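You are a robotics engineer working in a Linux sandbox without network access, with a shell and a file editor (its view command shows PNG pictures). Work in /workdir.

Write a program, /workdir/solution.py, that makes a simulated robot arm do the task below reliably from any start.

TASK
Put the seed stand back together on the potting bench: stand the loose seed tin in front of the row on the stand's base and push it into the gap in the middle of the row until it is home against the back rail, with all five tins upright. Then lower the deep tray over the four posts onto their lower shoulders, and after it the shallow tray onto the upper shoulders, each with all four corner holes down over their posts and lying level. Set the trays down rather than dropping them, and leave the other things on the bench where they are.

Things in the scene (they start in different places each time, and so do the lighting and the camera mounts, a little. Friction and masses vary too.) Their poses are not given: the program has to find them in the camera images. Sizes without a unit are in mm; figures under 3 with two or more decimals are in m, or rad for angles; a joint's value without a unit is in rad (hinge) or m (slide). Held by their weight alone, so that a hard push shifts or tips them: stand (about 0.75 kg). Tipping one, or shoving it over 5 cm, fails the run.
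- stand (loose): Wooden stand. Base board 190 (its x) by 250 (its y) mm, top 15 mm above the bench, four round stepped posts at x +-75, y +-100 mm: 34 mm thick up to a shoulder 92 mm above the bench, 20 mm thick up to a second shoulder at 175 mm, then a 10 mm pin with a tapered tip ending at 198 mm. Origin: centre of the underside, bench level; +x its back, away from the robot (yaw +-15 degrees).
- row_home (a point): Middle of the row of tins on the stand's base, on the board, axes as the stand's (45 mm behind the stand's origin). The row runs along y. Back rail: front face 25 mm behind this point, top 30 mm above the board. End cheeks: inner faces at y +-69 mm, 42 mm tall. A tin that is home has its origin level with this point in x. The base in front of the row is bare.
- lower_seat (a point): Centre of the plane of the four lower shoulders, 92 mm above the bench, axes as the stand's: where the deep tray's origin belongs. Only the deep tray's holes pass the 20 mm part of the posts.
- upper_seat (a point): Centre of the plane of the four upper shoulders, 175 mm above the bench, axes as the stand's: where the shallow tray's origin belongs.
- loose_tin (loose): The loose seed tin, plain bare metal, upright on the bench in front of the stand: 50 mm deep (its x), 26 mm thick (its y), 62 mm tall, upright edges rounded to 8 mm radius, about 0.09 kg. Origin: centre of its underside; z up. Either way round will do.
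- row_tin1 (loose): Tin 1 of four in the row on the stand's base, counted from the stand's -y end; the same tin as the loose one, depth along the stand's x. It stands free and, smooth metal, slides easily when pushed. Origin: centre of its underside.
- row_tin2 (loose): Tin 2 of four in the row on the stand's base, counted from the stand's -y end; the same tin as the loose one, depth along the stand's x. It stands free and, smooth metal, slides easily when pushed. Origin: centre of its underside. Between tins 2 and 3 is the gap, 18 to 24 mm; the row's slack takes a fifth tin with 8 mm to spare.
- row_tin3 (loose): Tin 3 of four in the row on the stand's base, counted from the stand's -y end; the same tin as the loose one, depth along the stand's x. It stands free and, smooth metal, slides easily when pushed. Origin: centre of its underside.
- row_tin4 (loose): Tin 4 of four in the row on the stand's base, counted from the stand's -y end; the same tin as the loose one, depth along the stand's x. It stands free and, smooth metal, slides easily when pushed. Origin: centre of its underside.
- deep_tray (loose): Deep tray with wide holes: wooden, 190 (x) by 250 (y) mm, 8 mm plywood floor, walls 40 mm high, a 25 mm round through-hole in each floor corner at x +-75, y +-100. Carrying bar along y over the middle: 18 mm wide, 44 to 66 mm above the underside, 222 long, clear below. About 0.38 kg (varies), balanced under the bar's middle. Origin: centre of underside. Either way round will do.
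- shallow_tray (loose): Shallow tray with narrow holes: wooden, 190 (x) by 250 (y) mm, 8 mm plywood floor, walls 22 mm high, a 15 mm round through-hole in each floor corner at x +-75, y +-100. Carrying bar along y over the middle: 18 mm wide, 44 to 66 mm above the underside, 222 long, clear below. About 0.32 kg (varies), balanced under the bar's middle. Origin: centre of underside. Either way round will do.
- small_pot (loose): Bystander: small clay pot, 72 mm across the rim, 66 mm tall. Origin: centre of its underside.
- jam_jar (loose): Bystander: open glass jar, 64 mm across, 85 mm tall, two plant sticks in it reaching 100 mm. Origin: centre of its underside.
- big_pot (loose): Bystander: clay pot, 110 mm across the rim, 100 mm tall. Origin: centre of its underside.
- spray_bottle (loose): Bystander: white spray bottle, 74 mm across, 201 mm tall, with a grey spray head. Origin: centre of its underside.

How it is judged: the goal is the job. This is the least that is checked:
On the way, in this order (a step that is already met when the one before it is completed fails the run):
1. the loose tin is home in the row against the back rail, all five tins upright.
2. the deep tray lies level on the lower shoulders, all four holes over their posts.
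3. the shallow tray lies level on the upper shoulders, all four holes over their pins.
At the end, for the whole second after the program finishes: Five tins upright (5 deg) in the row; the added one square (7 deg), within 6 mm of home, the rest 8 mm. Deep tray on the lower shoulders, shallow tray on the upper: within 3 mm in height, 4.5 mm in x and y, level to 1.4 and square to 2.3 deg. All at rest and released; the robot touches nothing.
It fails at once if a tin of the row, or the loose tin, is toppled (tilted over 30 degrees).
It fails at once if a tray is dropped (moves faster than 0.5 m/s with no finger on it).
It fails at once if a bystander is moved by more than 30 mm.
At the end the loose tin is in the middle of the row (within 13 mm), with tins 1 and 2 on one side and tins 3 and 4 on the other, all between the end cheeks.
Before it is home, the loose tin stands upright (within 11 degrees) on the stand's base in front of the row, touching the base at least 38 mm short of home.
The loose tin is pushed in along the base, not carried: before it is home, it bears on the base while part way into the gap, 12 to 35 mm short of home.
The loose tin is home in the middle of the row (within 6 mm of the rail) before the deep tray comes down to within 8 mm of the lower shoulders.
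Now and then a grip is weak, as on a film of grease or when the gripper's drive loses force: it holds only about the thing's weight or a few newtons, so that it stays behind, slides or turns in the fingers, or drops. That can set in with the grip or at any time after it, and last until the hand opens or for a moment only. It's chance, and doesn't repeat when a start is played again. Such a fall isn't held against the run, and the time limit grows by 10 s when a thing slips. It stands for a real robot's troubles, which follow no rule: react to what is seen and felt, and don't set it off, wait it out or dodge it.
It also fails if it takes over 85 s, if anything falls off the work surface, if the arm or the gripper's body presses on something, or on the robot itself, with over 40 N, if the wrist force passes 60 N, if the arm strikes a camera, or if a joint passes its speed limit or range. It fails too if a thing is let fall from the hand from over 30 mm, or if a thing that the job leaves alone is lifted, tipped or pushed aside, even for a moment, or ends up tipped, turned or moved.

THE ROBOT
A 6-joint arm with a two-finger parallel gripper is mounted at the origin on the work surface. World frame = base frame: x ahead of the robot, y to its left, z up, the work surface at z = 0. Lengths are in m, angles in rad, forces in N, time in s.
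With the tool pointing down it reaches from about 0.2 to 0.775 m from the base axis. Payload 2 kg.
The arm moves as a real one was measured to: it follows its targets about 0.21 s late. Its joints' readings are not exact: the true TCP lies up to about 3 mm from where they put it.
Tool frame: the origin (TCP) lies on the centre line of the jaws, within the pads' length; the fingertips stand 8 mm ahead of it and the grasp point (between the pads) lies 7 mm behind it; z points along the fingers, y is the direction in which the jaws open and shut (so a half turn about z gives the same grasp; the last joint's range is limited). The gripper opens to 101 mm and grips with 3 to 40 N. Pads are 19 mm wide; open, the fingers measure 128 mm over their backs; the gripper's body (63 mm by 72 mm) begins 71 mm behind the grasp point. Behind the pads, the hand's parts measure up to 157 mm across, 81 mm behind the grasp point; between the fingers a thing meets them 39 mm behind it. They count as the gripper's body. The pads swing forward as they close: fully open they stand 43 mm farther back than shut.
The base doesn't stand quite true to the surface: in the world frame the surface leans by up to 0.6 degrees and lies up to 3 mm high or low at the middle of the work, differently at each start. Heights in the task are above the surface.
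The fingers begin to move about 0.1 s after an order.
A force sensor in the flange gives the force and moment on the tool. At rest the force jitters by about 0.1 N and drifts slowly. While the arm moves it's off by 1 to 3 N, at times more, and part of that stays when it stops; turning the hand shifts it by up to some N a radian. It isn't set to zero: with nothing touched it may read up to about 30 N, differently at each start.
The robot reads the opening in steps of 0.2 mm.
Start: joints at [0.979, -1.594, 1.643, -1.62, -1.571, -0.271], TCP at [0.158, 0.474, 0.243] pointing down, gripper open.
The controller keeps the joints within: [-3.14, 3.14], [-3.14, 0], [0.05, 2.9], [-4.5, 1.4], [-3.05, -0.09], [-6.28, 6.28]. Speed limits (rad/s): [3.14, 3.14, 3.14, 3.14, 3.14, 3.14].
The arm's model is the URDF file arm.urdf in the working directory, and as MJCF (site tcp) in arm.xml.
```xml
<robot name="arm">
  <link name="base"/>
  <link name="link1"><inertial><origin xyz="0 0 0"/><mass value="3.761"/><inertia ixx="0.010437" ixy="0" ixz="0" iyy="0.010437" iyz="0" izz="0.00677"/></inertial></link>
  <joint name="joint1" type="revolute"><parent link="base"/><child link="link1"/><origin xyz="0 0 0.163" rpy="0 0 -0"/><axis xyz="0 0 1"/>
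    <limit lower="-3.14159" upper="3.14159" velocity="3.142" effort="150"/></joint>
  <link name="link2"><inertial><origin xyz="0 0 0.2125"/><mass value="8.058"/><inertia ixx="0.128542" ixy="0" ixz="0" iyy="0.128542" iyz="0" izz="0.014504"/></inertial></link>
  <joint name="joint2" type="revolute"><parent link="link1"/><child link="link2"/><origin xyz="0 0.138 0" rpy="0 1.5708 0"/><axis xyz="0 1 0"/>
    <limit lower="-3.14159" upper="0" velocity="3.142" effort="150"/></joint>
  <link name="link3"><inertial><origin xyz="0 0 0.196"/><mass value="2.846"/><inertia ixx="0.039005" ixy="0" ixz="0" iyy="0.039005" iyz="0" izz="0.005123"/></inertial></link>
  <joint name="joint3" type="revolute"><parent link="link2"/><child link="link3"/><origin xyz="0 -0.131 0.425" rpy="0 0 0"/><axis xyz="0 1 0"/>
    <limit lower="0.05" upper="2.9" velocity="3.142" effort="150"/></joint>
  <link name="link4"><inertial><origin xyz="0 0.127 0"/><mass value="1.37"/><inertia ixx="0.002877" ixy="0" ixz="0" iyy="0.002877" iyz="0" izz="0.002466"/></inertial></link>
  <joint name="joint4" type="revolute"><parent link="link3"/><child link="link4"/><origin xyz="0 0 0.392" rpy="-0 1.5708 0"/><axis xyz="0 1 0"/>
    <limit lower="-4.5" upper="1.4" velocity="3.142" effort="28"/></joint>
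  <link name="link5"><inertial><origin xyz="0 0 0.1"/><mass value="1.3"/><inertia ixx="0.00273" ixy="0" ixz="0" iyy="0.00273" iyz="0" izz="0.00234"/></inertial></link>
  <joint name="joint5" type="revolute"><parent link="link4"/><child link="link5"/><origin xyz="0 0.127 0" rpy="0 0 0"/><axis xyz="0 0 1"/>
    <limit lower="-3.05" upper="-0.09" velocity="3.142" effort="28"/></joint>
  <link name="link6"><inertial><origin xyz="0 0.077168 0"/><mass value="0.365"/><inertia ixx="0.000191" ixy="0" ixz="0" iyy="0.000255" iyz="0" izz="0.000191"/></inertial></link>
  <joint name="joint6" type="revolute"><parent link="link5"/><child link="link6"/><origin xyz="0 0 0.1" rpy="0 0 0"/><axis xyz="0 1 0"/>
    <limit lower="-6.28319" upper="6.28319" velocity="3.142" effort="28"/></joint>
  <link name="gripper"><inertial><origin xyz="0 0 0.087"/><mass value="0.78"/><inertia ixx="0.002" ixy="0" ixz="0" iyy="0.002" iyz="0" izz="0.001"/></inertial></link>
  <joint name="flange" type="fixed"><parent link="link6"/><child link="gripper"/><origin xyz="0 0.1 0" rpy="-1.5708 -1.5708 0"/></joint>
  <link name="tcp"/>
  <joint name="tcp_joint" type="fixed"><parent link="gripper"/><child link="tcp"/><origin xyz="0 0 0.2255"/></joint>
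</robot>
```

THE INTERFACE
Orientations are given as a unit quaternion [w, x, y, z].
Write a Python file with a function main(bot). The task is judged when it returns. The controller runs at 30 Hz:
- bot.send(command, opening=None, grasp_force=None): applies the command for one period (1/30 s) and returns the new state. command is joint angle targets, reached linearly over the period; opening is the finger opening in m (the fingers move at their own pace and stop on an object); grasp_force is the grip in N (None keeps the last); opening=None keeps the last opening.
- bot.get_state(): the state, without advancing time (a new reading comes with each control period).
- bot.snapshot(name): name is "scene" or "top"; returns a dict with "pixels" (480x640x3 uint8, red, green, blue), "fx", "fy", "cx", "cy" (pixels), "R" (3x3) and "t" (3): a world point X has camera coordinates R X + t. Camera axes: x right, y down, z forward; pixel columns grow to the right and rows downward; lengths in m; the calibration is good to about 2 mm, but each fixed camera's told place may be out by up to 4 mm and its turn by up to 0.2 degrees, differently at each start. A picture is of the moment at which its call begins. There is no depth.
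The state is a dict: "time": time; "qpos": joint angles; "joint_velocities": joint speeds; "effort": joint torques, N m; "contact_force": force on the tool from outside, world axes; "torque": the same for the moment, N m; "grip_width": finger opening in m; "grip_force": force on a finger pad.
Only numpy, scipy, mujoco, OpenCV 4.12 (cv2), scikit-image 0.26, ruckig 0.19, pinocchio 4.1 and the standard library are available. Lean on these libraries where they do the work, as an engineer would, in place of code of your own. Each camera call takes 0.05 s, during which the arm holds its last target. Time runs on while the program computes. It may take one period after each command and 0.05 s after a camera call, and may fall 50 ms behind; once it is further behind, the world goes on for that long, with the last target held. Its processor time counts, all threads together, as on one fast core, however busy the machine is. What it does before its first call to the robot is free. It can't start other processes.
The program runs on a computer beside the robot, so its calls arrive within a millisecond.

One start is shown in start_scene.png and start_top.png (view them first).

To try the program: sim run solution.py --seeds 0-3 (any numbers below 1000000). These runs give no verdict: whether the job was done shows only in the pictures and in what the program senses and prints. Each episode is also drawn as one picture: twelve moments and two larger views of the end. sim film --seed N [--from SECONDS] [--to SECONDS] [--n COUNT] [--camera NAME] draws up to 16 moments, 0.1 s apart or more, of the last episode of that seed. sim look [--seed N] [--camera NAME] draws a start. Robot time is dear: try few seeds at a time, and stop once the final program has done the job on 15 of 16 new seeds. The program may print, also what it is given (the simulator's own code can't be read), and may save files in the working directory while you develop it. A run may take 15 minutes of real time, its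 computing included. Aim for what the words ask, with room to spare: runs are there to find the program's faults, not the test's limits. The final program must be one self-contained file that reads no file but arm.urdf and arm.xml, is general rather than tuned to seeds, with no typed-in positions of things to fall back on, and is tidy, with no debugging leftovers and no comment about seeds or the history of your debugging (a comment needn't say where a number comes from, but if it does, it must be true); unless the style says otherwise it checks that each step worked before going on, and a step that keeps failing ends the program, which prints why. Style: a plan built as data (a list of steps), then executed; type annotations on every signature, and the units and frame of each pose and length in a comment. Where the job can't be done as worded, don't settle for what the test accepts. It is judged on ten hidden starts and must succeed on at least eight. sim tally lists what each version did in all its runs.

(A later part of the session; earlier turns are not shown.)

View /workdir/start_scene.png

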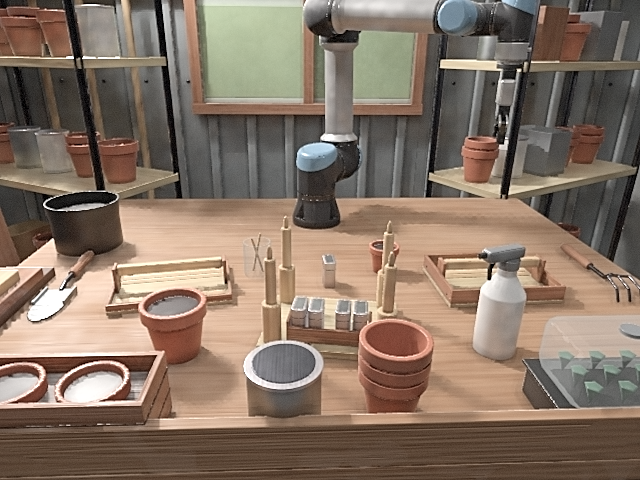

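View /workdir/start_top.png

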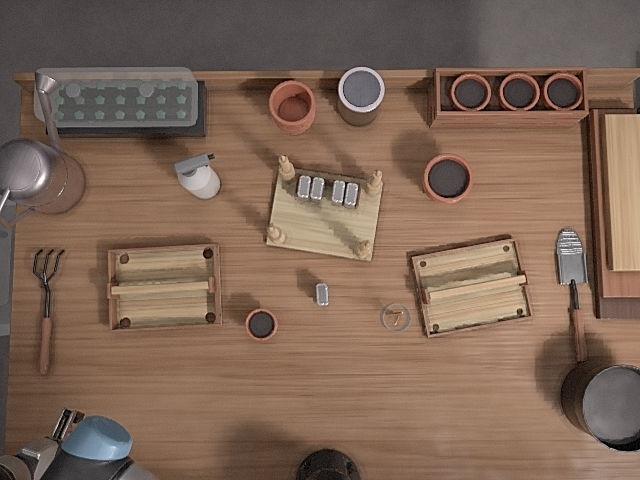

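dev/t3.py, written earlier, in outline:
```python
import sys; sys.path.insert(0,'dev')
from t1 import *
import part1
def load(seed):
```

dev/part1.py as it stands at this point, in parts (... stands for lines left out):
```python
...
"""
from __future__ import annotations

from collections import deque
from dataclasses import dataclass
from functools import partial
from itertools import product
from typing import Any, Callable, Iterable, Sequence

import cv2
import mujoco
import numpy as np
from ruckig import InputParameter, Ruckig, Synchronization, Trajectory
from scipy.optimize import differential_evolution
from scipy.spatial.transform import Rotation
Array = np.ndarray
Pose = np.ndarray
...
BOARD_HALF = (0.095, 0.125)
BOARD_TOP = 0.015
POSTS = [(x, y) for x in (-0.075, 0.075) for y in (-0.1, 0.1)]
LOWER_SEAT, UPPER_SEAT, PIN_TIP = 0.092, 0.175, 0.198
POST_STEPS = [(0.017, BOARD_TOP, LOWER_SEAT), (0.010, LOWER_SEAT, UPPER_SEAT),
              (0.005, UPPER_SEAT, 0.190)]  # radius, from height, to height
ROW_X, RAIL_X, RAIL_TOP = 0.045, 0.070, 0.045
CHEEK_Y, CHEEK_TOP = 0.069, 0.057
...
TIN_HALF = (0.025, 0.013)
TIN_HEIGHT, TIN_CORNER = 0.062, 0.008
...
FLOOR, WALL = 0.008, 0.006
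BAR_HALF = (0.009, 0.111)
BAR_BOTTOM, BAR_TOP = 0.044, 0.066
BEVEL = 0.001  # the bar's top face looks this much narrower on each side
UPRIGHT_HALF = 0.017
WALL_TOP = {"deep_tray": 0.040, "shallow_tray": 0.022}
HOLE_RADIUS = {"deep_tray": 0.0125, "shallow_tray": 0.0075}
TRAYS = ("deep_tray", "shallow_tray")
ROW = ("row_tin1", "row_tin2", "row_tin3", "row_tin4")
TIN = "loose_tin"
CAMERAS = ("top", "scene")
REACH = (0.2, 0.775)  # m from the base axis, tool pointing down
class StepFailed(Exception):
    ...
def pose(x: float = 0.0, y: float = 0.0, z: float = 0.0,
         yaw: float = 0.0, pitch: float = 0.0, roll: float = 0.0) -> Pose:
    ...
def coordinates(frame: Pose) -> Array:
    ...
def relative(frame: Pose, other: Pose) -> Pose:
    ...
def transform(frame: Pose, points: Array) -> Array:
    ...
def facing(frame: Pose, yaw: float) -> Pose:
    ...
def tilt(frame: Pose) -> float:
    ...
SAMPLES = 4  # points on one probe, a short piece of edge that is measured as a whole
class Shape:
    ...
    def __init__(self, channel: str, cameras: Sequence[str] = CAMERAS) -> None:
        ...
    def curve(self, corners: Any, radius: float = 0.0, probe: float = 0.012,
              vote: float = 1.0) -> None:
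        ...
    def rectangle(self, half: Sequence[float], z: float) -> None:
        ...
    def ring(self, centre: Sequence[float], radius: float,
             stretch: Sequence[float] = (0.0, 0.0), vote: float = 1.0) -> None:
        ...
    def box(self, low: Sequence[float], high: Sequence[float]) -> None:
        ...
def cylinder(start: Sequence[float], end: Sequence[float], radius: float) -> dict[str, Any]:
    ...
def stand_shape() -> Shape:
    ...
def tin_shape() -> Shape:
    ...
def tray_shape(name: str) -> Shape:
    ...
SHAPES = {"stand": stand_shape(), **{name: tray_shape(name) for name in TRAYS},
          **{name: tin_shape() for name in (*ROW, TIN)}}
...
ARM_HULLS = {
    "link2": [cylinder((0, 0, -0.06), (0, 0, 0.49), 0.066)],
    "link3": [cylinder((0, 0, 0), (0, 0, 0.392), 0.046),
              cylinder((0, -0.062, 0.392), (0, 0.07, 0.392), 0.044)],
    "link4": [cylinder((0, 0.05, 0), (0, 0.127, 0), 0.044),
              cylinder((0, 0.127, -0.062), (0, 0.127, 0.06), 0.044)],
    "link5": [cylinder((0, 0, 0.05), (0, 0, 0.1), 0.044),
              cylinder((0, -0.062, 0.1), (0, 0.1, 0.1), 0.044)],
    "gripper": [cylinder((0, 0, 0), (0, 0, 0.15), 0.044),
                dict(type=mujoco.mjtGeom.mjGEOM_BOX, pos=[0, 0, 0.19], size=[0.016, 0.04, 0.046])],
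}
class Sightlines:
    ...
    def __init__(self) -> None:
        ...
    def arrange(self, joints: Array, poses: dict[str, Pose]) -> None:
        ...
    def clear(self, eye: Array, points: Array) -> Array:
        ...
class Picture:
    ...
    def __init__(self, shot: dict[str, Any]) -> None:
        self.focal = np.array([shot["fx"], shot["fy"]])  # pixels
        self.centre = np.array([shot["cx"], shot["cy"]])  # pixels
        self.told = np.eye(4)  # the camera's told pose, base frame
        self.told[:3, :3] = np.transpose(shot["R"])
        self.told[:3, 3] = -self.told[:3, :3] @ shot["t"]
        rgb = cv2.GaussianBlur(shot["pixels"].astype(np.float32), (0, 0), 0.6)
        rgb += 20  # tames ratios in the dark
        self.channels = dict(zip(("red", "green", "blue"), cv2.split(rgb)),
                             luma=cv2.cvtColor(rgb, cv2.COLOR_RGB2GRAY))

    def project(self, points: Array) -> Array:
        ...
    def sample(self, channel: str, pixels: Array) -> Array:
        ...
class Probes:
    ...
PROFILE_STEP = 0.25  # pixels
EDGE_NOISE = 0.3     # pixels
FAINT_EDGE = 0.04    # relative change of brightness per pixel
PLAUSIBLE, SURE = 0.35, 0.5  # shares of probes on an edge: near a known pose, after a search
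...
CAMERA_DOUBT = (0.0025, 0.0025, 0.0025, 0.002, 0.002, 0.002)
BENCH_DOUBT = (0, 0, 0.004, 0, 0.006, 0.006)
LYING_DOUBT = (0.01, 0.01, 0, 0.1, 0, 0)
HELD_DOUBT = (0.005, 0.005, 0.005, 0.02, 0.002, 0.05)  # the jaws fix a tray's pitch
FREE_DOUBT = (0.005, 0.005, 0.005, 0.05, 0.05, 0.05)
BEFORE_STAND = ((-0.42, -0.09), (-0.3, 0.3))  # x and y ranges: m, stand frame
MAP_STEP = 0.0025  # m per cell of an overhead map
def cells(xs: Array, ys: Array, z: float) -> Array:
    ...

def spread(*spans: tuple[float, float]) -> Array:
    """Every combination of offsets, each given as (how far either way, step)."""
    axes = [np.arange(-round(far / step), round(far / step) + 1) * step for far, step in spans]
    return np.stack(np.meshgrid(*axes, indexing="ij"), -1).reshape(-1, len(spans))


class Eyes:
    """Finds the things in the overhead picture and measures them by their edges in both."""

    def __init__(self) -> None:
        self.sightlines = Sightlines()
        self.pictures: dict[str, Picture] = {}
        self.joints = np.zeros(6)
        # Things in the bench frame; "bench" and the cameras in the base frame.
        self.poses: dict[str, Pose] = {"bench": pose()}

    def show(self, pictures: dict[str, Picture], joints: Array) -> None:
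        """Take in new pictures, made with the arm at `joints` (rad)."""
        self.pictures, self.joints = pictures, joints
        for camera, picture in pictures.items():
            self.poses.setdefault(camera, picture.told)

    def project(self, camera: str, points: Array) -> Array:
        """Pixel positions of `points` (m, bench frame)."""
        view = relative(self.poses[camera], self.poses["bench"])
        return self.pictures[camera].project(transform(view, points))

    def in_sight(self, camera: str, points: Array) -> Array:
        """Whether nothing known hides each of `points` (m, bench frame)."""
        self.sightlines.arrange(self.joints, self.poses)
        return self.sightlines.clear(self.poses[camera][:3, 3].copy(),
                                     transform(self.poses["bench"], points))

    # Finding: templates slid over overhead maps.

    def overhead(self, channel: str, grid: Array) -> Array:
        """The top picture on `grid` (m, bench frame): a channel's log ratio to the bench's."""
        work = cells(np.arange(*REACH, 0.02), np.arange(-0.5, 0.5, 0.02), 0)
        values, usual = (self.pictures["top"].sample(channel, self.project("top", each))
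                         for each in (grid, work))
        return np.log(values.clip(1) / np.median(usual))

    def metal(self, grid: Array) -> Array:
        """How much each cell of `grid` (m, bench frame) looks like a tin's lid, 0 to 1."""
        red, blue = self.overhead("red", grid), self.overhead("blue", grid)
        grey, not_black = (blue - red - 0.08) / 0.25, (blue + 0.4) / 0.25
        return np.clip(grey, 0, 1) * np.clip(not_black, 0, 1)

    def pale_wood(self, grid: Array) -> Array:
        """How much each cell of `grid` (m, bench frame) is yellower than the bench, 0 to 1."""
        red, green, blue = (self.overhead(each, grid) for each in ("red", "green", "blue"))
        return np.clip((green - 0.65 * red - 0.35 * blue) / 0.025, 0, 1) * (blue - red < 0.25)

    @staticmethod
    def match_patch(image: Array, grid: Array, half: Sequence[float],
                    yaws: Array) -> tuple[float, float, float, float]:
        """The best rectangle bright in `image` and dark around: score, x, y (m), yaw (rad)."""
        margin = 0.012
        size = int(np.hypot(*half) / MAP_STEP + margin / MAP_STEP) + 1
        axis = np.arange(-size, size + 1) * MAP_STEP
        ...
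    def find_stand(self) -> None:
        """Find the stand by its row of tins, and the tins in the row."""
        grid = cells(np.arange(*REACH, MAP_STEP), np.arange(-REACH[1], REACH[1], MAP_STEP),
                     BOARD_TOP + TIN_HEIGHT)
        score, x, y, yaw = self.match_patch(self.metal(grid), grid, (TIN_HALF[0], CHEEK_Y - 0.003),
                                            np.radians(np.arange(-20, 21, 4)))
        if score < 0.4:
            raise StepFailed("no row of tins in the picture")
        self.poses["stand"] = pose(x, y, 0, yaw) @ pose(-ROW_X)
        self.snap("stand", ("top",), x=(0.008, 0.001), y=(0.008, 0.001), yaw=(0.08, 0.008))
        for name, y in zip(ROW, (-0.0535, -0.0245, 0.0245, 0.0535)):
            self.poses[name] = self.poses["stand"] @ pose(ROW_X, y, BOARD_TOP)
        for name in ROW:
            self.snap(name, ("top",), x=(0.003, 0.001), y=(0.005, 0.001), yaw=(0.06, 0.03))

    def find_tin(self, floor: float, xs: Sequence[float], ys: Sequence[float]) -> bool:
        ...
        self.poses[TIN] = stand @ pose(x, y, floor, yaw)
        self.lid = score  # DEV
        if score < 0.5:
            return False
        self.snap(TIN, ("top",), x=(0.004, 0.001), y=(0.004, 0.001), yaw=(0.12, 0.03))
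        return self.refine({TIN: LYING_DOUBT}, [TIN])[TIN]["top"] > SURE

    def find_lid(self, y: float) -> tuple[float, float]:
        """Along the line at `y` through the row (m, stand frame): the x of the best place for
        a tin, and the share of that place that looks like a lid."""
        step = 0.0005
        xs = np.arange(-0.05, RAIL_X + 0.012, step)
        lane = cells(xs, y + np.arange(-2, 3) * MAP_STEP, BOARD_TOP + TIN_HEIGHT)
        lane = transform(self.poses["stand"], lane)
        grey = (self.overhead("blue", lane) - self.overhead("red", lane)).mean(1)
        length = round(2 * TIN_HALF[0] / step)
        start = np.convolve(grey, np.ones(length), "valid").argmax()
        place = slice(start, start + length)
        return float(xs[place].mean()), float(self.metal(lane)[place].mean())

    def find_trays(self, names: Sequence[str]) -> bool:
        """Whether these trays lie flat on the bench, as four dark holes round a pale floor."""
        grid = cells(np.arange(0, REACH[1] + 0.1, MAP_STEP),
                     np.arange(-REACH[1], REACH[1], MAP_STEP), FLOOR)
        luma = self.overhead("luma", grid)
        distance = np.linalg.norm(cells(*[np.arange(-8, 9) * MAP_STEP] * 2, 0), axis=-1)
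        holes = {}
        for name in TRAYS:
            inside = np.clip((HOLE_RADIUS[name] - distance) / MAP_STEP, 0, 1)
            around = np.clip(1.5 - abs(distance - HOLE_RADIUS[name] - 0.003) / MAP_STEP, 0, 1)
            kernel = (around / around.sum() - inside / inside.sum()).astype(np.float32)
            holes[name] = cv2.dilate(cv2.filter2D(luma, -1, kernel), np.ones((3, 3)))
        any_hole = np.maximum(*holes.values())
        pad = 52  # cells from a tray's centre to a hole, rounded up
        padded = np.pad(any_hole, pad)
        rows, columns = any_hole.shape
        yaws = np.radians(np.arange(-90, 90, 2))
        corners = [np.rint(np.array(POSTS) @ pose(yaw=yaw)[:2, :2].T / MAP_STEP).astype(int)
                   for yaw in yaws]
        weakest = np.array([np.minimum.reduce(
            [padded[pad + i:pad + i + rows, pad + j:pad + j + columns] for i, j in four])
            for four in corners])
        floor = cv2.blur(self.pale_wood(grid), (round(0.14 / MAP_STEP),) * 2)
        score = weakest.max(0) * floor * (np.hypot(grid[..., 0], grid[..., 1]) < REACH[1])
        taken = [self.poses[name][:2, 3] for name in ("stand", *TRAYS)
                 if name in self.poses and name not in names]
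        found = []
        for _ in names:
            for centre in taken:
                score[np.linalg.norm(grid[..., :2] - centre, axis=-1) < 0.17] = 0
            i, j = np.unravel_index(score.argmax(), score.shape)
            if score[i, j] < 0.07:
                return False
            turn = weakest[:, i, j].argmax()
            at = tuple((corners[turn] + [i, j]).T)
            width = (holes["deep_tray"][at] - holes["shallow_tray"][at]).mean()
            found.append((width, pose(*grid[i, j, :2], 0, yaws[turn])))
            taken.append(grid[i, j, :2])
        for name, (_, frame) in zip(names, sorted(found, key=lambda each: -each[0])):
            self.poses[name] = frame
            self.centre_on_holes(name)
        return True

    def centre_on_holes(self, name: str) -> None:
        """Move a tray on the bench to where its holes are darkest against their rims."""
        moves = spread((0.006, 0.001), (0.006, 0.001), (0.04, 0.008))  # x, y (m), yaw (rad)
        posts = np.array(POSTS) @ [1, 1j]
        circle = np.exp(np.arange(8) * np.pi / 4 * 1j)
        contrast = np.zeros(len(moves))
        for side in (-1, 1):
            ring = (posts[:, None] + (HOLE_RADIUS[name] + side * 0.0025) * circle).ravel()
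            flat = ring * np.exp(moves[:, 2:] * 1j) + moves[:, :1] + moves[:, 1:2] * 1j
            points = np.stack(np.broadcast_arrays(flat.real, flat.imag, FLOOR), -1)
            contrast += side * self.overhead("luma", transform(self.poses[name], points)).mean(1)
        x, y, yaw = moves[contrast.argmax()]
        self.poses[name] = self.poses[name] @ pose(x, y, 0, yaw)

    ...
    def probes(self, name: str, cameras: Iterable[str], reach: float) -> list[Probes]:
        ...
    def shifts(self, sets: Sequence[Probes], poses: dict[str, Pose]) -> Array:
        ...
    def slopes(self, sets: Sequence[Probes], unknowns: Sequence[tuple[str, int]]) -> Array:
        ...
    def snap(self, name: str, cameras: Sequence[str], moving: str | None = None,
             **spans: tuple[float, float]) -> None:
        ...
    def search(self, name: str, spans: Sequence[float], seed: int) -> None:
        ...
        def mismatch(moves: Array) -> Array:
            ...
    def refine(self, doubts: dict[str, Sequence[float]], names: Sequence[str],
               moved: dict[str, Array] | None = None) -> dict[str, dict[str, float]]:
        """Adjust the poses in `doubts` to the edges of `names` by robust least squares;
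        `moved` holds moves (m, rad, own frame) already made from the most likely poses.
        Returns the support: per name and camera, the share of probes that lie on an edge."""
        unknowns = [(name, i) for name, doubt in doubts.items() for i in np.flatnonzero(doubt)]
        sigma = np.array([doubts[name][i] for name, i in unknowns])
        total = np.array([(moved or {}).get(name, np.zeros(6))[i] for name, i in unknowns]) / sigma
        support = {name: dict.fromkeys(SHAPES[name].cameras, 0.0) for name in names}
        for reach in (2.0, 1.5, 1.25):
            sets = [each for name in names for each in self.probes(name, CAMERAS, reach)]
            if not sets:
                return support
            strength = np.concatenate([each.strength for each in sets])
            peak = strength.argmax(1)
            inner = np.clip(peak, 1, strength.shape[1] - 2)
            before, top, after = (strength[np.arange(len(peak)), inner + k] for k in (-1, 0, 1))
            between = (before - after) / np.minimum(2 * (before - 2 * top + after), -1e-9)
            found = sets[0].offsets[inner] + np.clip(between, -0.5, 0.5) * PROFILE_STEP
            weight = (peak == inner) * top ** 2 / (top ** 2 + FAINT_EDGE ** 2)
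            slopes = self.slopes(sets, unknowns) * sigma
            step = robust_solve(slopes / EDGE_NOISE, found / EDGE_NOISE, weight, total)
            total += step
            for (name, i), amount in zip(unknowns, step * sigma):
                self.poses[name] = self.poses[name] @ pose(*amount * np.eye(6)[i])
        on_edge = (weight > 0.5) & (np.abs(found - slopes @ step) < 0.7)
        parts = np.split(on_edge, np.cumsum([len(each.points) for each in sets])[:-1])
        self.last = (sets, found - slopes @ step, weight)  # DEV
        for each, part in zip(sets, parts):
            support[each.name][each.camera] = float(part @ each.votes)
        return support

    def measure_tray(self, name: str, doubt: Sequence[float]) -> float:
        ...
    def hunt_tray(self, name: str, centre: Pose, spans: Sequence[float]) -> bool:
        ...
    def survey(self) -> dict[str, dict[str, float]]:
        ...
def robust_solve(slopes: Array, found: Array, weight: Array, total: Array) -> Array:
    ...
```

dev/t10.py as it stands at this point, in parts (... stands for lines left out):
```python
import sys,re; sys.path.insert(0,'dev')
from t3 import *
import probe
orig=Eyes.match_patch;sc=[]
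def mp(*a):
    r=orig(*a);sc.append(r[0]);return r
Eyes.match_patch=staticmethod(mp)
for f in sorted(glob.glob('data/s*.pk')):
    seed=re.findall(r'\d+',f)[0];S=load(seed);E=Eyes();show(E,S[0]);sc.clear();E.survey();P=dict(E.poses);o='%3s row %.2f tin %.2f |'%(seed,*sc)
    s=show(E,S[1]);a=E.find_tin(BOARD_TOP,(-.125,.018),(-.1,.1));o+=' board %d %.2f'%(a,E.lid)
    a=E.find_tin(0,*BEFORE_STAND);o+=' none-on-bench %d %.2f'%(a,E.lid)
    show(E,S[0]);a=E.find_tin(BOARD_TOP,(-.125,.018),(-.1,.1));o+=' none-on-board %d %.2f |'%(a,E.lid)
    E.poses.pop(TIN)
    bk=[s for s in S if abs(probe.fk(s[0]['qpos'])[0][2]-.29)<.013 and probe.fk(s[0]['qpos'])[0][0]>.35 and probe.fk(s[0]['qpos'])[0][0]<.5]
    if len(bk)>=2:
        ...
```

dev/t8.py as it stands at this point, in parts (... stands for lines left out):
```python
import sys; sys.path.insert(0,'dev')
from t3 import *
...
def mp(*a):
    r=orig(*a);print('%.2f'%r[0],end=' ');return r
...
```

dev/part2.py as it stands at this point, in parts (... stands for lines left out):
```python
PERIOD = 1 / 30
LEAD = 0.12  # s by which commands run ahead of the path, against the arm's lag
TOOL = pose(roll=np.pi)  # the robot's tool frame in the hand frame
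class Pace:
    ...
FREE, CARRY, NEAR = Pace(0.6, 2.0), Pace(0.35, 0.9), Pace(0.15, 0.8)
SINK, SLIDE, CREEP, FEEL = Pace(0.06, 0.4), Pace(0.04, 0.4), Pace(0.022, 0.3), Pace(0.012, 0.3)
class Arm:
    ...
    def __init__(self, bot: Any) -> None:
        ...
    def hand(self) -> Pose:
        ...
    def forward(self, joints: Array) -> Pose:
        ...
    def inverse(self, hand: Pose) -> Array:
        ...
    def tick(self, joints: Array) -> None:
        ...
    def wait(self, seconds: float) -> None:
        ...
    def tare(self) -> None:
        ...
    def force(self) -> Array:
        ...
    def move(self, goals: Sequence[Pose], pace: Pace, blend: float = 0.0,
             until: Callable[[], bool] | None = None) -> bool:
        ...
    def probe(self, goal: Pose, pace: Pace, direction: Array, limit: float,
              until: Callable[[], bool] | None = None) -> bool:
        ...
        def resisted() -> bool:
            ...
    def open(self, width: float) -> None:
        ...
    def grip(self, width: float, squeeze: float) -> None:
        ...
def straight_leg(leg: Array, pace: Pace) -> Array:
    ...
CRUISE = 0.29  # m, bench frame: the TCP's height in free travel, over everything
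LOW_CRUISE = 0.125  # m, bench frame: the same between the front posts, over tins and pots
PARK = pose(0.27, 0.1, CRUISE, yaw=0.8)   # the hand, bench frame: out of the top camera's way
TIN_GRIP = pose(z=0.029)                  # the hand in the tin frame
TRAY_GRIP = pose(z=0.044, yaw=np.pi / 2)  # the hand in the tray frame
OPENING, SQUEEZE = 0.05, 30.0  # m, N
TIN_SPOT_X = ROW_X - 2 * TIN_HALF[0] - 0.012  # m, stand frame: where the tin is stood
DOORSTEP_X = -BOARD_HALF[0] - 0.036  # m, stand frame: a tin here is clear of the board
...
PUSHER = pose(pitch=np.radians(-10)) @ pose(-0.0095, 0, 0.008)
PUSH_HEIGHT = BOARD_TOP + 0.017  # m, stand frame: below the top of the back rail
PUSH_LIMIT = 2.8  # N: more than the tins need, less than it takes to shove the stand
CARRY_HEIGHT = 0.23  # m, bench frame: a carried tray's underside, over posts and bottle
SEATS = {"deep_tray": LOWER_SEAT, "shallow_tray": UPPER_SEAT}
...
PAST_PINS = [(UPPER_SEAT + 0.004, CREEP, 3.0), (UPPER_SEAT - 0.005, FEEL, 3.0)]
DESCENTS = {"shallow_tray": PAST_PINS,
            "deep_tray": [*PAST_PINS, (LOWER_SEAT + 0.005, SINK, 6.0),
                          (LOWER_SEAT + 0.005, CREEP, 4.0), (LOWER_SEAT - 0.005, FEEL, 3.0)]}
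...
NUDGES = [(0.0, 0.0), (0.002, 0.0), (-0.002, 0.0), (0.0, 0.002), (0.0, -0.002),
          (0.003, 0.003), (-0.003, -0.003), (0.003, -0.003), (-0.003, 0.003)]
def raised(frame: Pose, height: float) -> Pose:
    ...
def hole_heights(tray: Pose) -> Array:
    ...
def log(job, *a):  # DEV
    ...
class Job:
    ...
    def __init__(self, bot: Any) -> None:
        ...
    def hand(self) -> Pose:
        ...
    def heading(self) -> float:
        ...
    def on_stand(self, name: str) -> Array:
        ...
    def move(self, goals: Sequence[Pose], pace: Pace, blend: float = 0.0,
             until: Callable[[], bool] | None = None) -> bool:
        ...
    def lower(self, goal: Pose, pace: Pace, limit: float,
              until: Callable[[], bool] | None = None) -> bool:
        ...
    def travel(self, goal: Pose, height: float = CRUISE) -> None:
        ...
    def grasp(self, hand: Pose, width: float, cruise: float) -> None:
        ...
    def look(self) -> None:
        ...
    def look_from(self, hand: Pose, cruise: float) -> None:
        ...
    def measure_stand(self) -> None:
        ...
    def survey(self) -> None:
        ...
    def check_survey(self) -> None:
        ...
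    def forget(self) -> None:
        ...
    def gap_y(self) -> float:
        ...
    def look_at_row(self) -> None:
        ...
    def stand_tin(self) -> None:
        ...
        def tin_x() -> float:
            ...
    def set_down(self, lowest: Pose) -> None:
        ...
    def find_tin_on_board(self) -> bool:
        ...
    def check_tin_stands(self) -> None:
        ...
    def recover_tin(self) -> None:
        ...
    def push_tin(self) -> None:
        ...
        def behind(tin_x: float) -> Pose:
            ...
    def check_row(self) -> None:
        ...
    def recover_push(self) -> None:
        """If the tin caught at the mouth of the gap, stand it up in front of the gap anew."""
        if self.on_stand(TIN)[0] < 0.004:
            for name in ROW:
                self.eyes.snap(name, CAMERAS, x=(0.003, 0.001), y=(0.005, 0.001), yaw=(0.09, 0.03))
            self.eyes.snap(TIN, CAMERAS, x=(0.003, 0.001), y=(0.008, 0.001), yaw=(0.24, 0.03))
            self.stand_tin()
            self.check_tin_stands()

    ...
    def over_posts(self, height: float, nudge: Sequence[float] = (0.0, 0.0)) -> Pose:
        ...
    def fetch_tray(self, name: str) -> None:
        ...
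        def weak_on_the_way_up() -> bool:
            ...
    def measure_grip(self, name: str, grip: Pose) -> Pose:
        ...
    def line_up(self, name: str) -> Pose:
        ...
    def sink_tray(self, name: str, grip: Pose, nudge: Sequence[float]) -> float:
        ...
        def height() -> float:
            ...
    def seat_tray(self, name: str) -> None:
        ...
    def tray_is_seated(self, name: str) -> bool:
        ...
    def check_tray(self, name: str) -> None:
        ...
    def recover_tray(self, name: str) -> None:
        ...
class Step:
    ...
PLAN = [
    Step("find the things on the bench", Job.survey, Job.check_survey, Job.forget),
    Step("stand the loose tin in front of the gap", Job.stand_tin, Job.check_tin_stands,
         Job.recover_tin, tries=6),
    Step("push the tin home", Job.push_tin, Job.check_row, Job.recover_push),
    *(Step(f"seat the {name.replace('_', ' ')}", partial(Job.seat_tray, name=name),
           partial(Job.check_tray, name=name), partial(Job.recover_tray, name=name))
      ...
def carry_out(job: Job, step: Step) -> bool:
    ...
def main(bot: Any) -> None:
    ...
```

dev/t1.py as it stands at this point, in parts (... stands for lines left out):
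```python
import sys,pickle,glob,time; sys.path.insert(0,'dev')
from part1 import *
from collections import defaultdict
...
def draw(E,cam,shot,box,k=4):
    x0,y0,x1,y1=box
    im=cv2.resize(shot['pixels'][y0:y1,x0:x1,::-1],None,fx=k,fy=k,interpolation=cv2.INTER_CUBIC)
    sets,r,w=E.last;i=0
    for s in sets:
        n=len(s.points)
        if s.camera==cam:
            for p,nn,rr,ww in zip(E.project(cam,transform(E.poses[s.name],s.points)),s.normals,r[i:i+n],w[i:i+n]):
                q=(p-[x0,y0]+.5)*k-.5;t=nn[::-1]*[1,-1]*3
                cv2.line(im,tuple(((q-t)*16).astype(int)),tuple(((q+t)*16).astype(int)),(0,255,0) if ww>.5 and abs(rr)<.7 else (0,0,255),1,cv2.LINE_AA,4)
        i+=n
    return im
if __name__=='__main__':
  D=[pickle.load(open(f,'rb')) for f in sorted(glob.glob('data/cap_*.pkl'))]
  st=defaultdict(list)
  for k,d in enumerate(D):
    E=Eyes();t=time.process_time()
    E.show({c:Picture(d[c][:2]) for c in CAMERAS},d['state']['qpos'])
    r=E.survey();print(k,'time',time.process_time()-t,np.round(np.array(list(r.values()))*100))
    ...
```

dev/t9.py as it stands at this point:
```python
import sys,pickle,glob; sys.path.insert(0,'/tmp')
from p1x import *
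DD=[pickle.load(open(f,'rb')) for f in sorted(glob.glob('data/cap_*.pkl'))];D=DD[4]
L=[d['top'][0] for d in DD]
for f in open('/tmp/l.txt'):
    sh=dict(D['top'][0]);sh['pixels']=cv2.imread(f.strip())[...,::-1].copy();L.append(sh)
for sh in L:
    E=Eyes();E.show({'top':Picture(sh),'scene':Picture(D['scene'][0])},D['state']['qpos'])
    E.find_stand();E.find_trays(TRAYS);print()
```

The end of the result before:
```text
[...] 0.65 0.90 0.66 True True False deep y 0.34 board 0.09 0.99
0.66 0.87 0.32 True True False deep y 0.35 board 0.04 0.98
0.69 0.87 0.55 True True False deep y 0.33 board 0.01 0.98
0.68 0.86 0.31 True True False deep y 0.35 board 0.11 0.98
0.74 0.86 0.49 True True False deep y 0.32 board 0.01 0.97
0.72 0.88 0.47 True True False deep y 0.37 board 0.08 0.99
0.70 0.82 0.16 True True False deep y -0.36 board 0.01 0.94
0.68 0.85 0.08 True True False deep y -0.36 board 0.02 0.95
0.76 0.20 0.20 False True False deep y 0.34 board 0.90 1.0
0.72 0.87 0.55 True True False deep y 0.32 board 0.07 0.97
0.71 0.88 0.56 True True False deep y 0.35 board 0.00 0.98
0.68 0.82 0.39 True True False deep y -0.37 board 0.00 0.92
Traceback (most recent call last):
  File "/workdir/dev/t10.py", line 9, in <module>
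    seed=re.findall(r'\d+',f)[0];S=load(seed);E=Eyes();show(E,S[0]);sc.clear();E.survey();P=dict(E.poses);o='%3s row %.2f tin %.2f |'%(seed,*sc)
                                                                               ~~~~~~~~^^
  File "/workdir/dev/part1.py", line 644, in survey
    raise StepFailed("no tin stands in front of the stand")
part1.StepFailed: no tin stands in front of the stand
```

```bash
cd /workdir; export OMP_NUM_THREADS=1 OPENBLAS_NUM_THREADS=1; python - <<'E'
s=open('dev/part1.py').read()
def rep(a,b):
    global s
    assert s.count(a)>=1,a
    s=s.replace(a,b)
rep('''        red, blue = self.overhead("red", grid), self.overhead("blue", grid)
        grey, not_black = (blue - red - 0.08) / 0.25, (blue + 0.4) / 0.25
        return np.clip(grey, 0, 1) * np.clip(not_black, 0, 1)
''','''        red, blue, around = (self.overhead(each, grid) for each in ("red", "blue", "blue_around"))
        grey, bright = (blue - red - 0.08) / 0.25, (blue - around + 0.03) / 0.12
        return np.clip(grey, 0, 1) * np.clip(bright, 0, 1)
''')
rep('''cv2.COLOR_RGB2GRAY))
''','''cv2.COLOR_RGB2GRAY),
                             blue_around=cv2.blur(rgb[..., 2], (61, 61)))
''')
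open('dev/part1.py','w').write(s)
s=open('dev/t10.py').read()
rep("    r=orig(*a);sc.append(r[0]);return r","""    r=orig(*a);sc.append(r[0]);im=a[0]*(np.hypot(a[1][...,0]-r[1],a[1][...,1]-r[2])>np.hypot(*a[2])+.01);sc.append(orig(im.astype(np.float32),*a[1:])[0]);return r""")
rep("row %.2f tin %.2f","row %.2f/%.2f tin %.2f/%.2f")
rep("    if len(bk)>=2:","    if len(bk)>=2 and len(sys.argv)>1:")
open('dev/t10.py','w').write(s)
s=open('dev/t8.py').read()
rep("print('%.2f'%r[0],end=' ')","im=a[0]*(np.hypot(a[1][...,0]-r[1],a[1][...,1]-r[2])>np.hypot(*a[2])+.01);print('%.2f/%.2f'%(r[0],orig(im.astype(np.float32),*a[1:])[0]),end=' ')")
open('dev/t8.py','w').write(s)
E
python dev/t10.py; python dev/t8.py
```

```text
  0 row 0.70/0.62 tin 0.92/0.23 | board 1 0.87 none-on-bench 0 0.21 none-on-board 0 0.11 |
  1 row 0.70/0.45 tin 0.89/0.50 | board 1 0.84 none-on-bench 0 0.61 none-on-board 0 0.04 |
 13 row 0.69/0.55 tin 0.87/0.17 | board 1 0.81 none-on-bench 0 0.21 none-on-board 0 0.07 |
 14 row 0.69/0.65 tin 0.91/0.20 | board 1 0.86 none-on-bench 0 0.34 none-on-board 0 0.13 |
 15 row 0.67/0.53 tin 0.88/0.10 | board 1 0.67 none-on-bench 0 0.00 none-on-board 0 0.08 |
 16 row 0.69/0.55 tin 0.88/0.27 | board 1 0.82 none-on-bench 0 0.13 none-on-board 0 0.04 |
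 17 row 0.70/0.51 tin 0.86/0.04 | board 1 0.69 none-on-bench 0 0.02 none-on-board 0 0.11 |
 18 row 0.71/0.54 tin 0.88/0.23 | board 0 0.17 none-on-bench 1 0.87 none-on-board 0 0.02 |
0.66/0.54 0.88/0.31 0.31/0.20 True True False deep y 0.35 board 0.00 0.98
0.65/0.39 0.89/0.20 0.20/0.13 True True False deep y 0.34 board 0.08 0.99
0.69/0.48 0.92/0.29 0.30/0.14 True True False deep y -0.37 board 0.00 0.98
0.68/0.53 0.87/0.17 0.17/0.06 True True False deep y 0.37 board 0.01 0.98
0.69/0.64 0.90/0.19 0.18/0.12 True True False deep y 0.34 board 0.04 0.99
0.66/0.53 0.86/0.10 0.09/0.07 True True False deep y 0.35 board 0.03 0.98
0.69/0.44 0.87/0.27 0.27/0.19 True True False deep y 0.33 board 0.01 0.98
0.70/0.44 0.87/0.04 0.04/0.04 True True False deep y 0.35 board 0.10 0.97
0.69/0.42 0.86/0.22 0.22/0.13 True True False deep y 0.32 board 0.01 0.96
0.73/0.37 0.89/0.14 0.14/0.13 True True False deep y 0.37 board 0.05 0.98
0.66/0.58 0.82/0.15 0.15/0.10 True True False deep y -0.36 board 0.01 0.94
0.66/0.51 0.84/0.07 0.07/0.07 True True False deep y -0.36 board 0.02 0.95
0.71/0.57 0.94/0.18 0.18/0.18 True True False deep y 0.34 board 0.24 1.0
0.68/0.57 0.87/0.30 0.30/0.12 True True False deep y 0.32 board 0.06 0.97
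0.68/0.42 0.87/0.19 0.18/0.07 True True False deep y 0.35 board 0.00 0.98
0.65/0.53 0.82/0.19 0.19/0.13 True True False deep y -0.37 board 0.00 0.92
Traceback (most recent call last):
  File "/workdir/dev/t10.py", line 9, in <module>
    seed=re.findall(r'\d+',f)[0];S=load(seed);E=Eyes();show(E,S[0]);sc.clear();E.survey();P=dict(E.poses);o='%3s row %.2f/%.2f tin %.2f/%.2f |'%(seed,*sc)
                                                                               ~~~~~~~~^^
  File "/workdir/dev/part1.py", line 645, in survey
    raise StepFailed("no tin stands in front of the stand")
part1.StepFailed: no tin stands in front of the stand
```

```bash
cd /workdir; export OMP_NUM_THREADS=1 OPENBLAS_NUM_THREADS=1; python - <<'E'
s=open('dev/part1.py').read()
def rep(a,b):
    global s
    assert s.count(a)>=1,a
    s=s.replace(a,b)
rep('''        score, x, y, yaw = self.match_patch(self.metal(grid), grid, (TIN_HALF[0], CHEEK_Y - 0.003),
''','''        in_front = cv2.blur(self.pale_wood(grid - [0.08, 0, BOARD_TOP]),
                            (round(0.09 / MAP_STEP), round(0.04 / MAP_STEP)))
        lids = self.metal(grid) * np.clip(in_front * 2.5 - 0.75, 0, 1)
        score, x, y, yaw = self.match_patch(lids, grid, (TIN_HALF[0], CHEEK_Y - 0.003),
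''')
rep("Find the stand by its row of tins, and the tins in the row.","Find the stand, as a row of lids with pale wood in front of it, and its four tins.")
open('dev/part1.py','w').write(s)
E
python dev/t10.py; python dev/t8.py;  python dev/t1.py 0 2>&1 | tail -1
```

```text
  0 row 0.70/0.06 tin 0.92/0.23 | board 1 0.87 none-on-bench 0 0.21 none-on-board 0 0.11 |
  1 row 0.70/0.03 tin 0.89/0.50 | board 1 0.84 none-on-bench 0 0.61 none-on-board 0 0.04 |
0.66/0.07 0.88/0.31 0.31/0.20 True True False deep y 0.35 board 0.00 0.98
0.65/0.05 0.89/0.20 0.20/0.13 True True False deep y 0.34 board 0.08 0.99
0.69/0.04 0.92/0.29 0.30/0.14 True True False deep y -0.37 board 0.00 0.98
0.28/0.00 TypeError: list indices must be integers or slices, not str
Traceback (most recent call last):
  File "/workdir/dev/t10.py", line 9, in <module>
    seed=re.findall(r'\d+',f)[0];S=load(seed);E=Eyes();show(E,S[0]);sc.clear();E.survey();P=dict(E.poses);o='%3s row %.2f/%.2f tin %.2f/%.2f |'%(seed,*sc)
                                                                               ~~~~~~~~^^
  File "/workdir/dev/part1.py", line 646, in survey
    self.find_stand()
    ~~~~~~~~~~~~~~~^^
  File "/workdir/dev/part1.py", line 392, in find_stand
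    raise StepFailed("no row of tins in the picture")
part1.StepFailed: no row of tins in the picture
Traceback (most recent call last):
  File "/workdir/dev/t8.py", line 11, in <module>
    E.find_stand();a=E.find_tin(0,*BEFORE_STAND);T=E.poses[TIN];b=E.find_trays(TRAYS)
    ~~~~~~~~~~~~^^
  File "/workdir/dev/part1.py", line 392, in find_stand
    raise StepFailed("no row of tins in the picture")
part1.StepFailed: no row of tins in the picture
```

```bash
cd /workdir; export OMP_NUM_THREADS=1 OPENBLAS_NUM_THREADS=1; python - <<'E'
s=open('dev/part1.py').read()
def rep(a,b):
    global s
    assert s.count(a)>=1,a
    s=s.replace(a,b)
i=s.index("    @staticmethod\n    def match_patch");j=s.index("    def find_lid(")
s=s[:i]+'''    def fit_from_above(self, name: str) -> float:
        """Fit a lying thing to the top picture alone; returns the support (see refine())."""
        return self.refine({name: LYING_DOUBT}, [name], ("top",))[name]["top"]

    def find_stand(self) -> bool:
        """Whether the stand is found: of the bright grey patches the size of its row of
        tins, the one that has the stand's edges around it."""
        grid = cells(np.arange(*REACH, MAP_STEP), np.arange(-REACH[1], REACH[1], MAP_STEP),
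                     BOARD_TOP + TIN_HEIGHT)
        yaws = np.radians(np.arange(-20, 21, 4))
        scores = patch_scores(self.metal(grid), (TIN_HALF[0], CHEEK_Y - 0.003), yaws)
        fits = []
        for _, row in peaks(scores, grid, yaws, count=4, apart=0.08):
            self.poses["stand"] = row @ pose(-ROW_X)
            self.snap("stand", ("top",), x=(0.008, 0.001), y=(0.008, 0.001), yaw=(0.08, 0.008))
            fits.append((self.fit_from_above("stand"), self.poses["stand"]))
        self.dbg.append(('stand', np.round([f[0] for f in fits], 2).tolist()))  # DEV
        support, self.poses["stand"] = max(fits, key=lambda fit: fit[0])
        for name, y in zip(ROW, (-0.0535, -0.0245, 0.0245, 0.0535)):
            self.poses[name] = self.poses["stand"] @ pose(ROW_X, y, BOARD_TOP)
        self.follow_row()
        return support > SURE

    def follow_row(self) -> None:
        """Find the row's four tins within a few mm of their noted poses."""
        for name in ROW:
            self.snap(name, ("top",), x=(0.003, 0.001), y=(0.005, 0.001), yaw=(0.06, 0.03))

    def find_tin(self, floor: float, xs: Sequence[float], ys: Sequence[float]) -> bool:
        """Whether the loose tin stands at height `floor` between these x and y (m, stand
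        frame)."""
        stand, yaws = self.poses["stand"], np.radians(np.arange(-90, 90, 7.5))
        grid = cells(np.arange(*xs, MAP_STEP), np.arange(*ys, MAP_STEP), floor + TIN_HEIGHT)
        self.poses.pop(TIN, None)
        lids = self.metal(transform(stand, grid))
        lids *= self.in_sight("top", transform(stand, grid))  # parts of the arm look like metal
        for score, place in peaks(patch_scores(lids, TIN_HALF, yaws), grid, yaws, 3, 0.04):
            self.poses[TIN] = stand @ place @ pose(z=floor)
            self.snap(TIN, ("top",), x=(0.004, 0.001), y=(0.004, 0.001), yaw=(0.12, 0.03))
            self.dbg.append(('tin', round(score, 2), round(self.fit_from_above(TIN), 2)))  # DEV
            if score > 0.4 and self.fit_from_above(TIN) > 0.7:
                return True
        return False

'''+s[j:]
i=s.index("        floor = cv2.blur(self.pale_wood");j=s.index("    def centre_on_holes(")
s=s[:i]+'''        scores = weakest * (0.3 + cv2.blur(self.pale_wood(grid), (round(0.14 / MAP_STEP),) * 2))
        for name in names:
            self.poses.pop(name, None)
        for other in {"stand", *TRAYS} & set(self.poses):
            scores[:, np.linalg.norm(grid[..., :2] - self.poses[other][:2, 3], axis=-1) < 0.17] = 0
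        fits = []
        for _, place in peaks(scores, grid, yaws, count=len(names) + 2, apart=0.17):
            sizes = []  # both hole sizes are tried; the right one gives the better contrast
            for name in TRAYS:
                sizes.append((*self.centre_on_holes(place, HOLE_RADIUS[name]), name))
            contrast, frame, name = max(sizes, key=lambda size: size[0])
            if name in names:
                self.poses[name] = frame
                fits.append((contrast * self.fit_from_above(name), self.poses.pop(name), name))
            self.dbg.append((name[:4], np.round([z[0] for z in sizes], 2).tolist(), round(fits[-1][0] / contrast, 2) if name in names else None))  # DEV
        for score, frame, name in sorted(fits, key=lambda fit: fit[0]):
            if score > 0.12:
                self.poses[name] = frame
        return all(name in self.poses for name in names)

'''+s[j:]
rep('''    def centre_on_holes(self, name: str) -> None:
        """Move a tray on the bench to where its holes are darkest against their rims."""''','''    def centre_on_holes(self, tray: Pose, radius: float) -> tuple[float, Pose]:
        """The best contrast between holes of `radius` (m) and their rims for a tray that lies
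        near `tray`, and the pose that gives it (bench frame)."""''')
rep("(HOLE_RADIUS[name] + side * 0.0025)","(radius + side * 0.0025)")
rep("transform(self.poses[name], points)).mean(1)","transform(tray, points)).mean(1)")
rep("        self.poses[name] = self.poses[name] @ pose(x, y, 0, yaw)\n","        return float(contrast.max()), tray @ pose(x, y, 0, yaw)\n")
rep('''class Eyes:''','''def patch_scores(image: Array, half: Sequence[float], yaws: Array) -> Array:
    """Per yaw (rad) and cell of an overhead map: the mean of `image` over a rectangle with
    these half sizes (m), less the mean just around it."""
    margin = 0.012
    size = int((np.hypot(*half) + margin) / MAP_STEP) + 1
    axis = np.arange(-size, size + 1) * MAP_STEP
    scores = []
    for yaw in yaws:
        outside = (np.abs(transform(pose(yaw=-yaw), cells(axis, axis, 0))[..., :2]) - half).max(-1)
        inside = np.clip(0.5 - outside / MAP_STEP, 0, 1)
        around = (outside > 0.002) & (outside < margin)
        kernel = (inside / inside.sum() - around / around.sum()).astype(np.float32)
        scores.append(cv2.filter2D(image, -1, kernel, borderType=cv2.BORDER_CONSTANT))
    return np.array(scores)


def peaks(scores: Array, grid: Array, yaws: Array, count: int,
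          apart: float) -> Iterator[tuple[float, Pose]]:
    """The best of `scores` (per yaw and cell) that lie `apart` m apart and within reach, each
    with its pose at z = 0 in the frame of `grid`."""
    best = scores.max(0) * (np.hypot(grid[..., 0], grid[..., 1]) < REACH[1])
    for _ in range(count):
        i, j = np.unravel_index(best.argmax(), best.shape)
        yield float(best[i, j]), pose(*grid[i, j, :2], 0, yaws[scores[:, i, j].argmax()])
        best[np.linalg.norm(grid - grid[i, j], axis=-1) < apart] = -1


class Eyes:''')
rep("Iterable, Sequence","Iterable, Iterator, Sequence")
rep('''        self.joints = np.zeros(6)
''','''        self.joints = np.zeros(6)
        self.dbg = []  # DEV
''')
rep('''               moved: dict[str, Array] | None = None)''','''               cameras: Sequence[str] = CAMERAS,
               moved: dict[str, Array] | None = None)''')
rep("self.probes(name, CAMERAS, reach)]","self.probes(name, cameras, reach)]")
rep('''        self.find_stand()
''','''        if not self.find_stand():
            raise StepFailed("the stand is not to be seen")
''')
open('dev/part1.py','w').write(s)
s=open('dev/part2.py').read()
rep('''            for name in ROW:
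                self.eyes.snap(name, CAMERAS, x=(0.003, 0.001), y=(0.005, 0.001), yaw=(0.09, 0.03))
''','''            self.eyes.follow_row()
''')
rep('''        if self.eyes.find_trays([name]) \\
                and self.eyes.refine({name: LYING_DOUBT}, [name])[name]["top"] > SURE:
''','''        if self.eyes.find_trays([name]):
''')
open('dev/part2.py','w').write(s)
E
cat > dev/t11.py <<'E'
import sys,re; sys.path.insert(0,'dev')
from t3 import *
DD=[pickle.load(open(f,'rb')) for f in sorted(glob.glob('data/cap_*.pkl'))];D=DD[4]
for k in (2,4,5,6,7):
    d=DD[k];E=Eyes();E.show({c:Picture(d[c][0]) for c in CAMERAS},d['state']['qpos']);t=time.process_time();E.survey();print('cap',k,'%.2fs'%(time.process_time()-t),*E.dbg)
for f in sorted(glob.glob('data/s*.pk')):
    seed=re.findall(r'\d+',f)[0];S=load(seed);E=Eyes();show(E,S[0]);E.survey();print(seed,*E.dbg);E.dbg.clear()
    s=show(E,S[1]);a=E.find_tin(BOARD_TOP,(-.125,.018),(-.1,.1));b=E.find_tin(0,*BEFORE_STAND);print('      ',a,b,*E.dbg);E.dbg.clear()
    show(E,S[-1]);E.poses.pop('deep_tray');print('       none',E.find_trays(['shallow_tray']),*E.dbg)
for n,f in enumerate(open('/tmp/l.txt')):
    if n+10 not in (10,11,12,19,23,24,25): continue
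    sh=dict(D['top'][0]);sh['pixels']=cv2.imread(f.strip())[...,::-1].copy()
    E=Eyes();E.show({'top':Picture(sh),'scene':Picture(D['scene'][0])},D['state']['qpos'])
    print('look',E.find_stand(),E.find_tin(0,*BEFORE_STAND),E.find_trays(TRAYS),*E.dbg)
E
python dev/t11.py | tr -d "'(,"
```

```text
cap 2 0.73s stand [0.79 0.18 0.09 0.26]) tin 0.87 1.0) shal [0.19 0.6] 0.65) deep [0.52 0.27] 0.74) shal [0.12 0.22] 0.14) shal [0.1 0.16] 0.19)
cap 4 0.61s stand [0.79 0.21 0.15 0.26]) tin 0.87 1.0) shal [0.2 0.76] 0.67) deep [0.65 0.34] 0.81) shal [0.25 0.28] 0.22) shal [0.12 0.17] 0.12)
cap 5 0.61s stand [0.77 0.25 0.26 0.16]) tin 0.86 1.0) shal [0.15 0.55] 0.72) deep [0.49 0.25] 0.75) deep [0.2 0.18] 0.19) shal [0.12 0.31] 0.23)
cap 6 0.63s stand [0.81 0.24 0.14 0.29]) tin 0.87 1.0) deep [0.5 0.27] 0.79) shal [0.2 0.58] 0.77) deep [0.18 0.16] 0.17) shal [0.13 0.17] 0.14)
cap 7 0.68s stand [0.83 0.21 0.12 0.21]) tin 0.89 1.0) shal [0.22 0.75] 0.64) deep [0.58 0.31] 0.73) deep [0.19 0.15] 0.25) deep [0.12 0.11] 0.17)
0 stand [0.82 0.16 0.16 0.29]) tin 0.92 1.0) shal [0.21 0.87] 0.69) deep [0.65 0.35] 0.75) shal [0.18 0.27] 0.15) shal [0.13 0.28] 0.2)
       True False tin 0.87 1.0) tin 0.21 0.5) tin 0.12 0.24) tin 0.11 0.35)
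       none False shal [0.16 0.19] 0.15) shal [0.1 0.11] 0.13) shal [0.12 0.14] 0.24)
1 stand [0.77 0.19 0.12 0.28]) tin 0.9 1.0) shal [0.24 0.73] 0.71) deep [0.6 0.32] 0.7) shal [0.19 0.24] 0.13) shal [0.13 0.16] 0.11)
       True False tin 0.84 1.0) tin 0.61 0.41) tin 0.02 0.41) tin 0.01 0.59)
       none False shal [0.2 0.23] 0.03) shal [0.12 0.18] 0.17) shal [0.11 0.14] 0.11)
13 stand [0.83 0.13 0.14 0.26]) tin 0.88 1.0) shal [0.16 0.59] 0.75) deep [0.55 0.28] 0.71) shal [0.1 0.14] 0.22) shal [0.11 0.16] 0.14)
       True False tin 0.81 0.76) tin 0.2 0.42) tin 0.13 0.55) tin 0.01 0.27)
       none False shal [0.14 0.18] 0.13) shal [0.08 0.13] 0.11) deep [0.11 0.09] None)
14 stand [0.79 0.14 0.17 0.28]) tin 0.9 1.0) deep [0.63 0.32] 0.77) shal [0.21 0.58] 0.68) shal [0.19 0.24] 0.19) shal [0.12 0.19] 0.18)
       True False tin 0.86 0.94) tin 0.34 0.29) tin 0.22 0.58) tin 0.12 0.65)
       none False shal [0.11 0.14] 0.16) shal [0.1 0.17] 0.04) shal [0.12 0.14] 0.1)
15 stand [0.76 0.07 0.15 0.28]) tin 0.87 1.0) shal [0.15 0.48] 0.62) deep [0.35 0.19] 0.7) deep [0.14 0.14] 0.12) deep [0.15 0.12] 0.16)
       True False tin 0.67 0.76) tin 0.0 0.41) tin 0.0 0.29) tin 0.0 0.41)
       none False shal [0.15 0.19] 0.1) shal [0.11 0.11] 0.2) deep [0.09 0.08] None)
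16 stand [0.86 0.19 0.16 0.27]) tin 0.88 1.0) shal [0.22 0.73] 0.73) deep [0.6 0.3] 0.67) shal [0.13 0.15] 0.1) shal [0.16 0.17] 0.17)
       True False tin 0.82 1.0) tin 0.13 0.41) tin 0.09 0.24) tin 0.07 0.41)
       none False shal [0.15 0.17] 0.21) shal [0.19 0.22] 0.08) shal [0.15 0.22] 0.1)
17 stand [0.72 0.19 0.12 0.25]) tin 0.86 1.0) shal [0.21 0.63] 0.77) deep [0.52 0.28] 0.74) shal [0.11 0.16] 0.1) shal [0.07 0.14] 0.14)
       True False tin 0.69 0.94) tin 0.02 0.3) tin 0.02 0.46) tin 0.01 0.47)
       none False shal [0.15 0.16] 0.3) shal [0.07 0.11] 0.12) shal [0.12 0.14] 0.12)
18 stand [0.8 0.14 0.28 0.16]) tin 0.88 1.0) shal [0.19 0.71] 0.66) deep [0.53 0.32] 0.77) deep [0.2 0.19] 0.2) deep [0.21 0.2] 0.22)
       False True tin 0.17 0.65) tin 0.02 0.59) tin 0.01 0.53) tin 0.87 1.0)
       none False shal [0.17 0.25] 0.14) shal [0.09 0.1] 0.11) shal [0.17 0.25] 0.18)
2 stand [0.22 0.81 0.31 0.18]) tin 0.94 1.0) shal [0.25 0.9] 0.69) deep [0.69 0.32] 0.73) shal [0.1 0.19] 0.17) shal [0.13 0.31] 0.27)
       True False tin 0.87 1.0) tin 0.34 0.41) tin 0.25 0.41) tin 0.15 0.35)
       none False shal [0.17 0.18] 0.15) shal [0.16 0.21] 0.44) shal [0.1 0.11] 0.15)
20 stand [0.82 0.19 0.24 0.22]) tin 0.83 1.0) shal [0.28 0.89] 0.68) deep [0.49 0.25] 0.7) shal [0.15 0.16] 0.13) shal [0.1 0.2] 0.19)
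       True False tin 0.76 1.0) tin 0.16 0.53) tin 0.11 0.41) tin 0.07 0.5)
       none True shal [0.18 0.22] 0.57) deep [0.17 0.14] None) deep [0.12 0.12] None)
21 stand [0.81 0.24 0.11 0.12]) tin 0.81 1.0) deep [0.69 0.45] 0.75) shal [0.21 0.68] 0.7) shal [0.25 0.26] 0.26) shal [0.11 0.11] 0.11)
       True False tin 0.69 1.0) tin 0.04 0.46) tin 0.02 0.62) tin 0.01 0.82)
       none True deep [0.7 0.44] None) shal [0.19 0.68] 0.71) shal [0.14 0.15] 0.18)
22 stand [0.82 0.18 0.17 0.26]) tin 0.93 1.0) shal [0.23 0.86] 0.76) deep [0.67 0.34] 0.73) shal [0.18 0.27] 0.24) shal [0.12 0.15] 0.16)
       True False tin 0.81 0.82) tin 0.13 0.46) tin 0.11 0.41) tin 0.09 0.29)
       none False shal [0.14 0.18] 0.0) shal [0.15 0.16] 0.15) shal [0.13 0.17] 0.19)
3 stand [0.79 0.18 0.09 0.26]) tin 0.87 1.0) shal [0.19 0.6] 0.65) deep [0.52 0.27] 0.74) shal [0.12 0.22] 0.14) shal [0.1 0.16] 0.19)
       True False tin 0.85 1.0) tin 0.3 0.53) tin 0.2 0.35) tin 0.11 0.17)
       none False deep [0.14 0.12] None) shal [0.15 0.18] 0.09) shal [0.07 0.1] 0.13)
4 stand [0.77 0.25 0.26 0.16]) tin 0.86 1.0) shal [0.15 0.55] 0.72) deep [0.49 0.25] 0.75) deep [0.2 0.18] 0.19) shal [0.12 0.31] 0.23)
       True False tin 0.8 1.0) tin 0.37 0.29) tin 0.09 0.29) tin 0.08 0.24)
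       none False shal [0.16 0.25] 0.08) shal [0.08 0.1] 0.24) deep [0.13 0.12] None)
look True True True stand [0.61 0.19 0.16 0.31]) tin 0.87 1.0) shal [0.2 0.57] 0.61) deep [0.49 0.26] 0.53) deep [0.15 0.12] 0.2) shal [0.08 0.12] 0.12)
look True True True stand [0.52 0.16 0.13 0.18]) tin 0.89 1.0) shal [0.24 0.8] 0.75) deep [0.39 0.25] 0.53) shal [0.1 0.16] 0.19) shal [0.11 0.17] 0.27)
look True True True stand [0.74 0.23 0.12 0.29]) tin 0.91 1.0) shal [0.26 0.73] 0.66) deep [0.4 0.24] 0.69) shal [0.16 0.2] 0.17) shal [0.14 0.19] 0.18)
look True True True stand [0.66 0.16 0.32 0.29]) tin 0.89 1.0) shal [0.23 0.75] 0.69) deep [0.5 0.24] 0.65) shal [0.13 0.15] 0.16) shal [0.14 0.18] 0.15)
look False True True stand [0.5 0.25 0.14 0.26]) tin 0.86 1.0) shal [0.2 0.66] 0.53) deep [0.49 0.29] 0.56) shal [0.12 0.17] 0.21) shal [0.09 0.2] 0.16)
look True True True stand [0.79 0.12 0.22 0.25]) tin 0.87 1.0) shal [0.26 0.77] 0.77) deep [0.58 0.26] 0.81) shal [0.16 0.25] 0.35) shal [0.11 0.27] 0.21)
look True True True stand [0.56 0.12 0.2 0.16]) tin 0.82 1.0) shal [0.14 0.27] 0.54) deep [0.35 0.2] 0.6) shal [0.12 0.19] 0.21) shal [0.1 0.13] 0.15)
```

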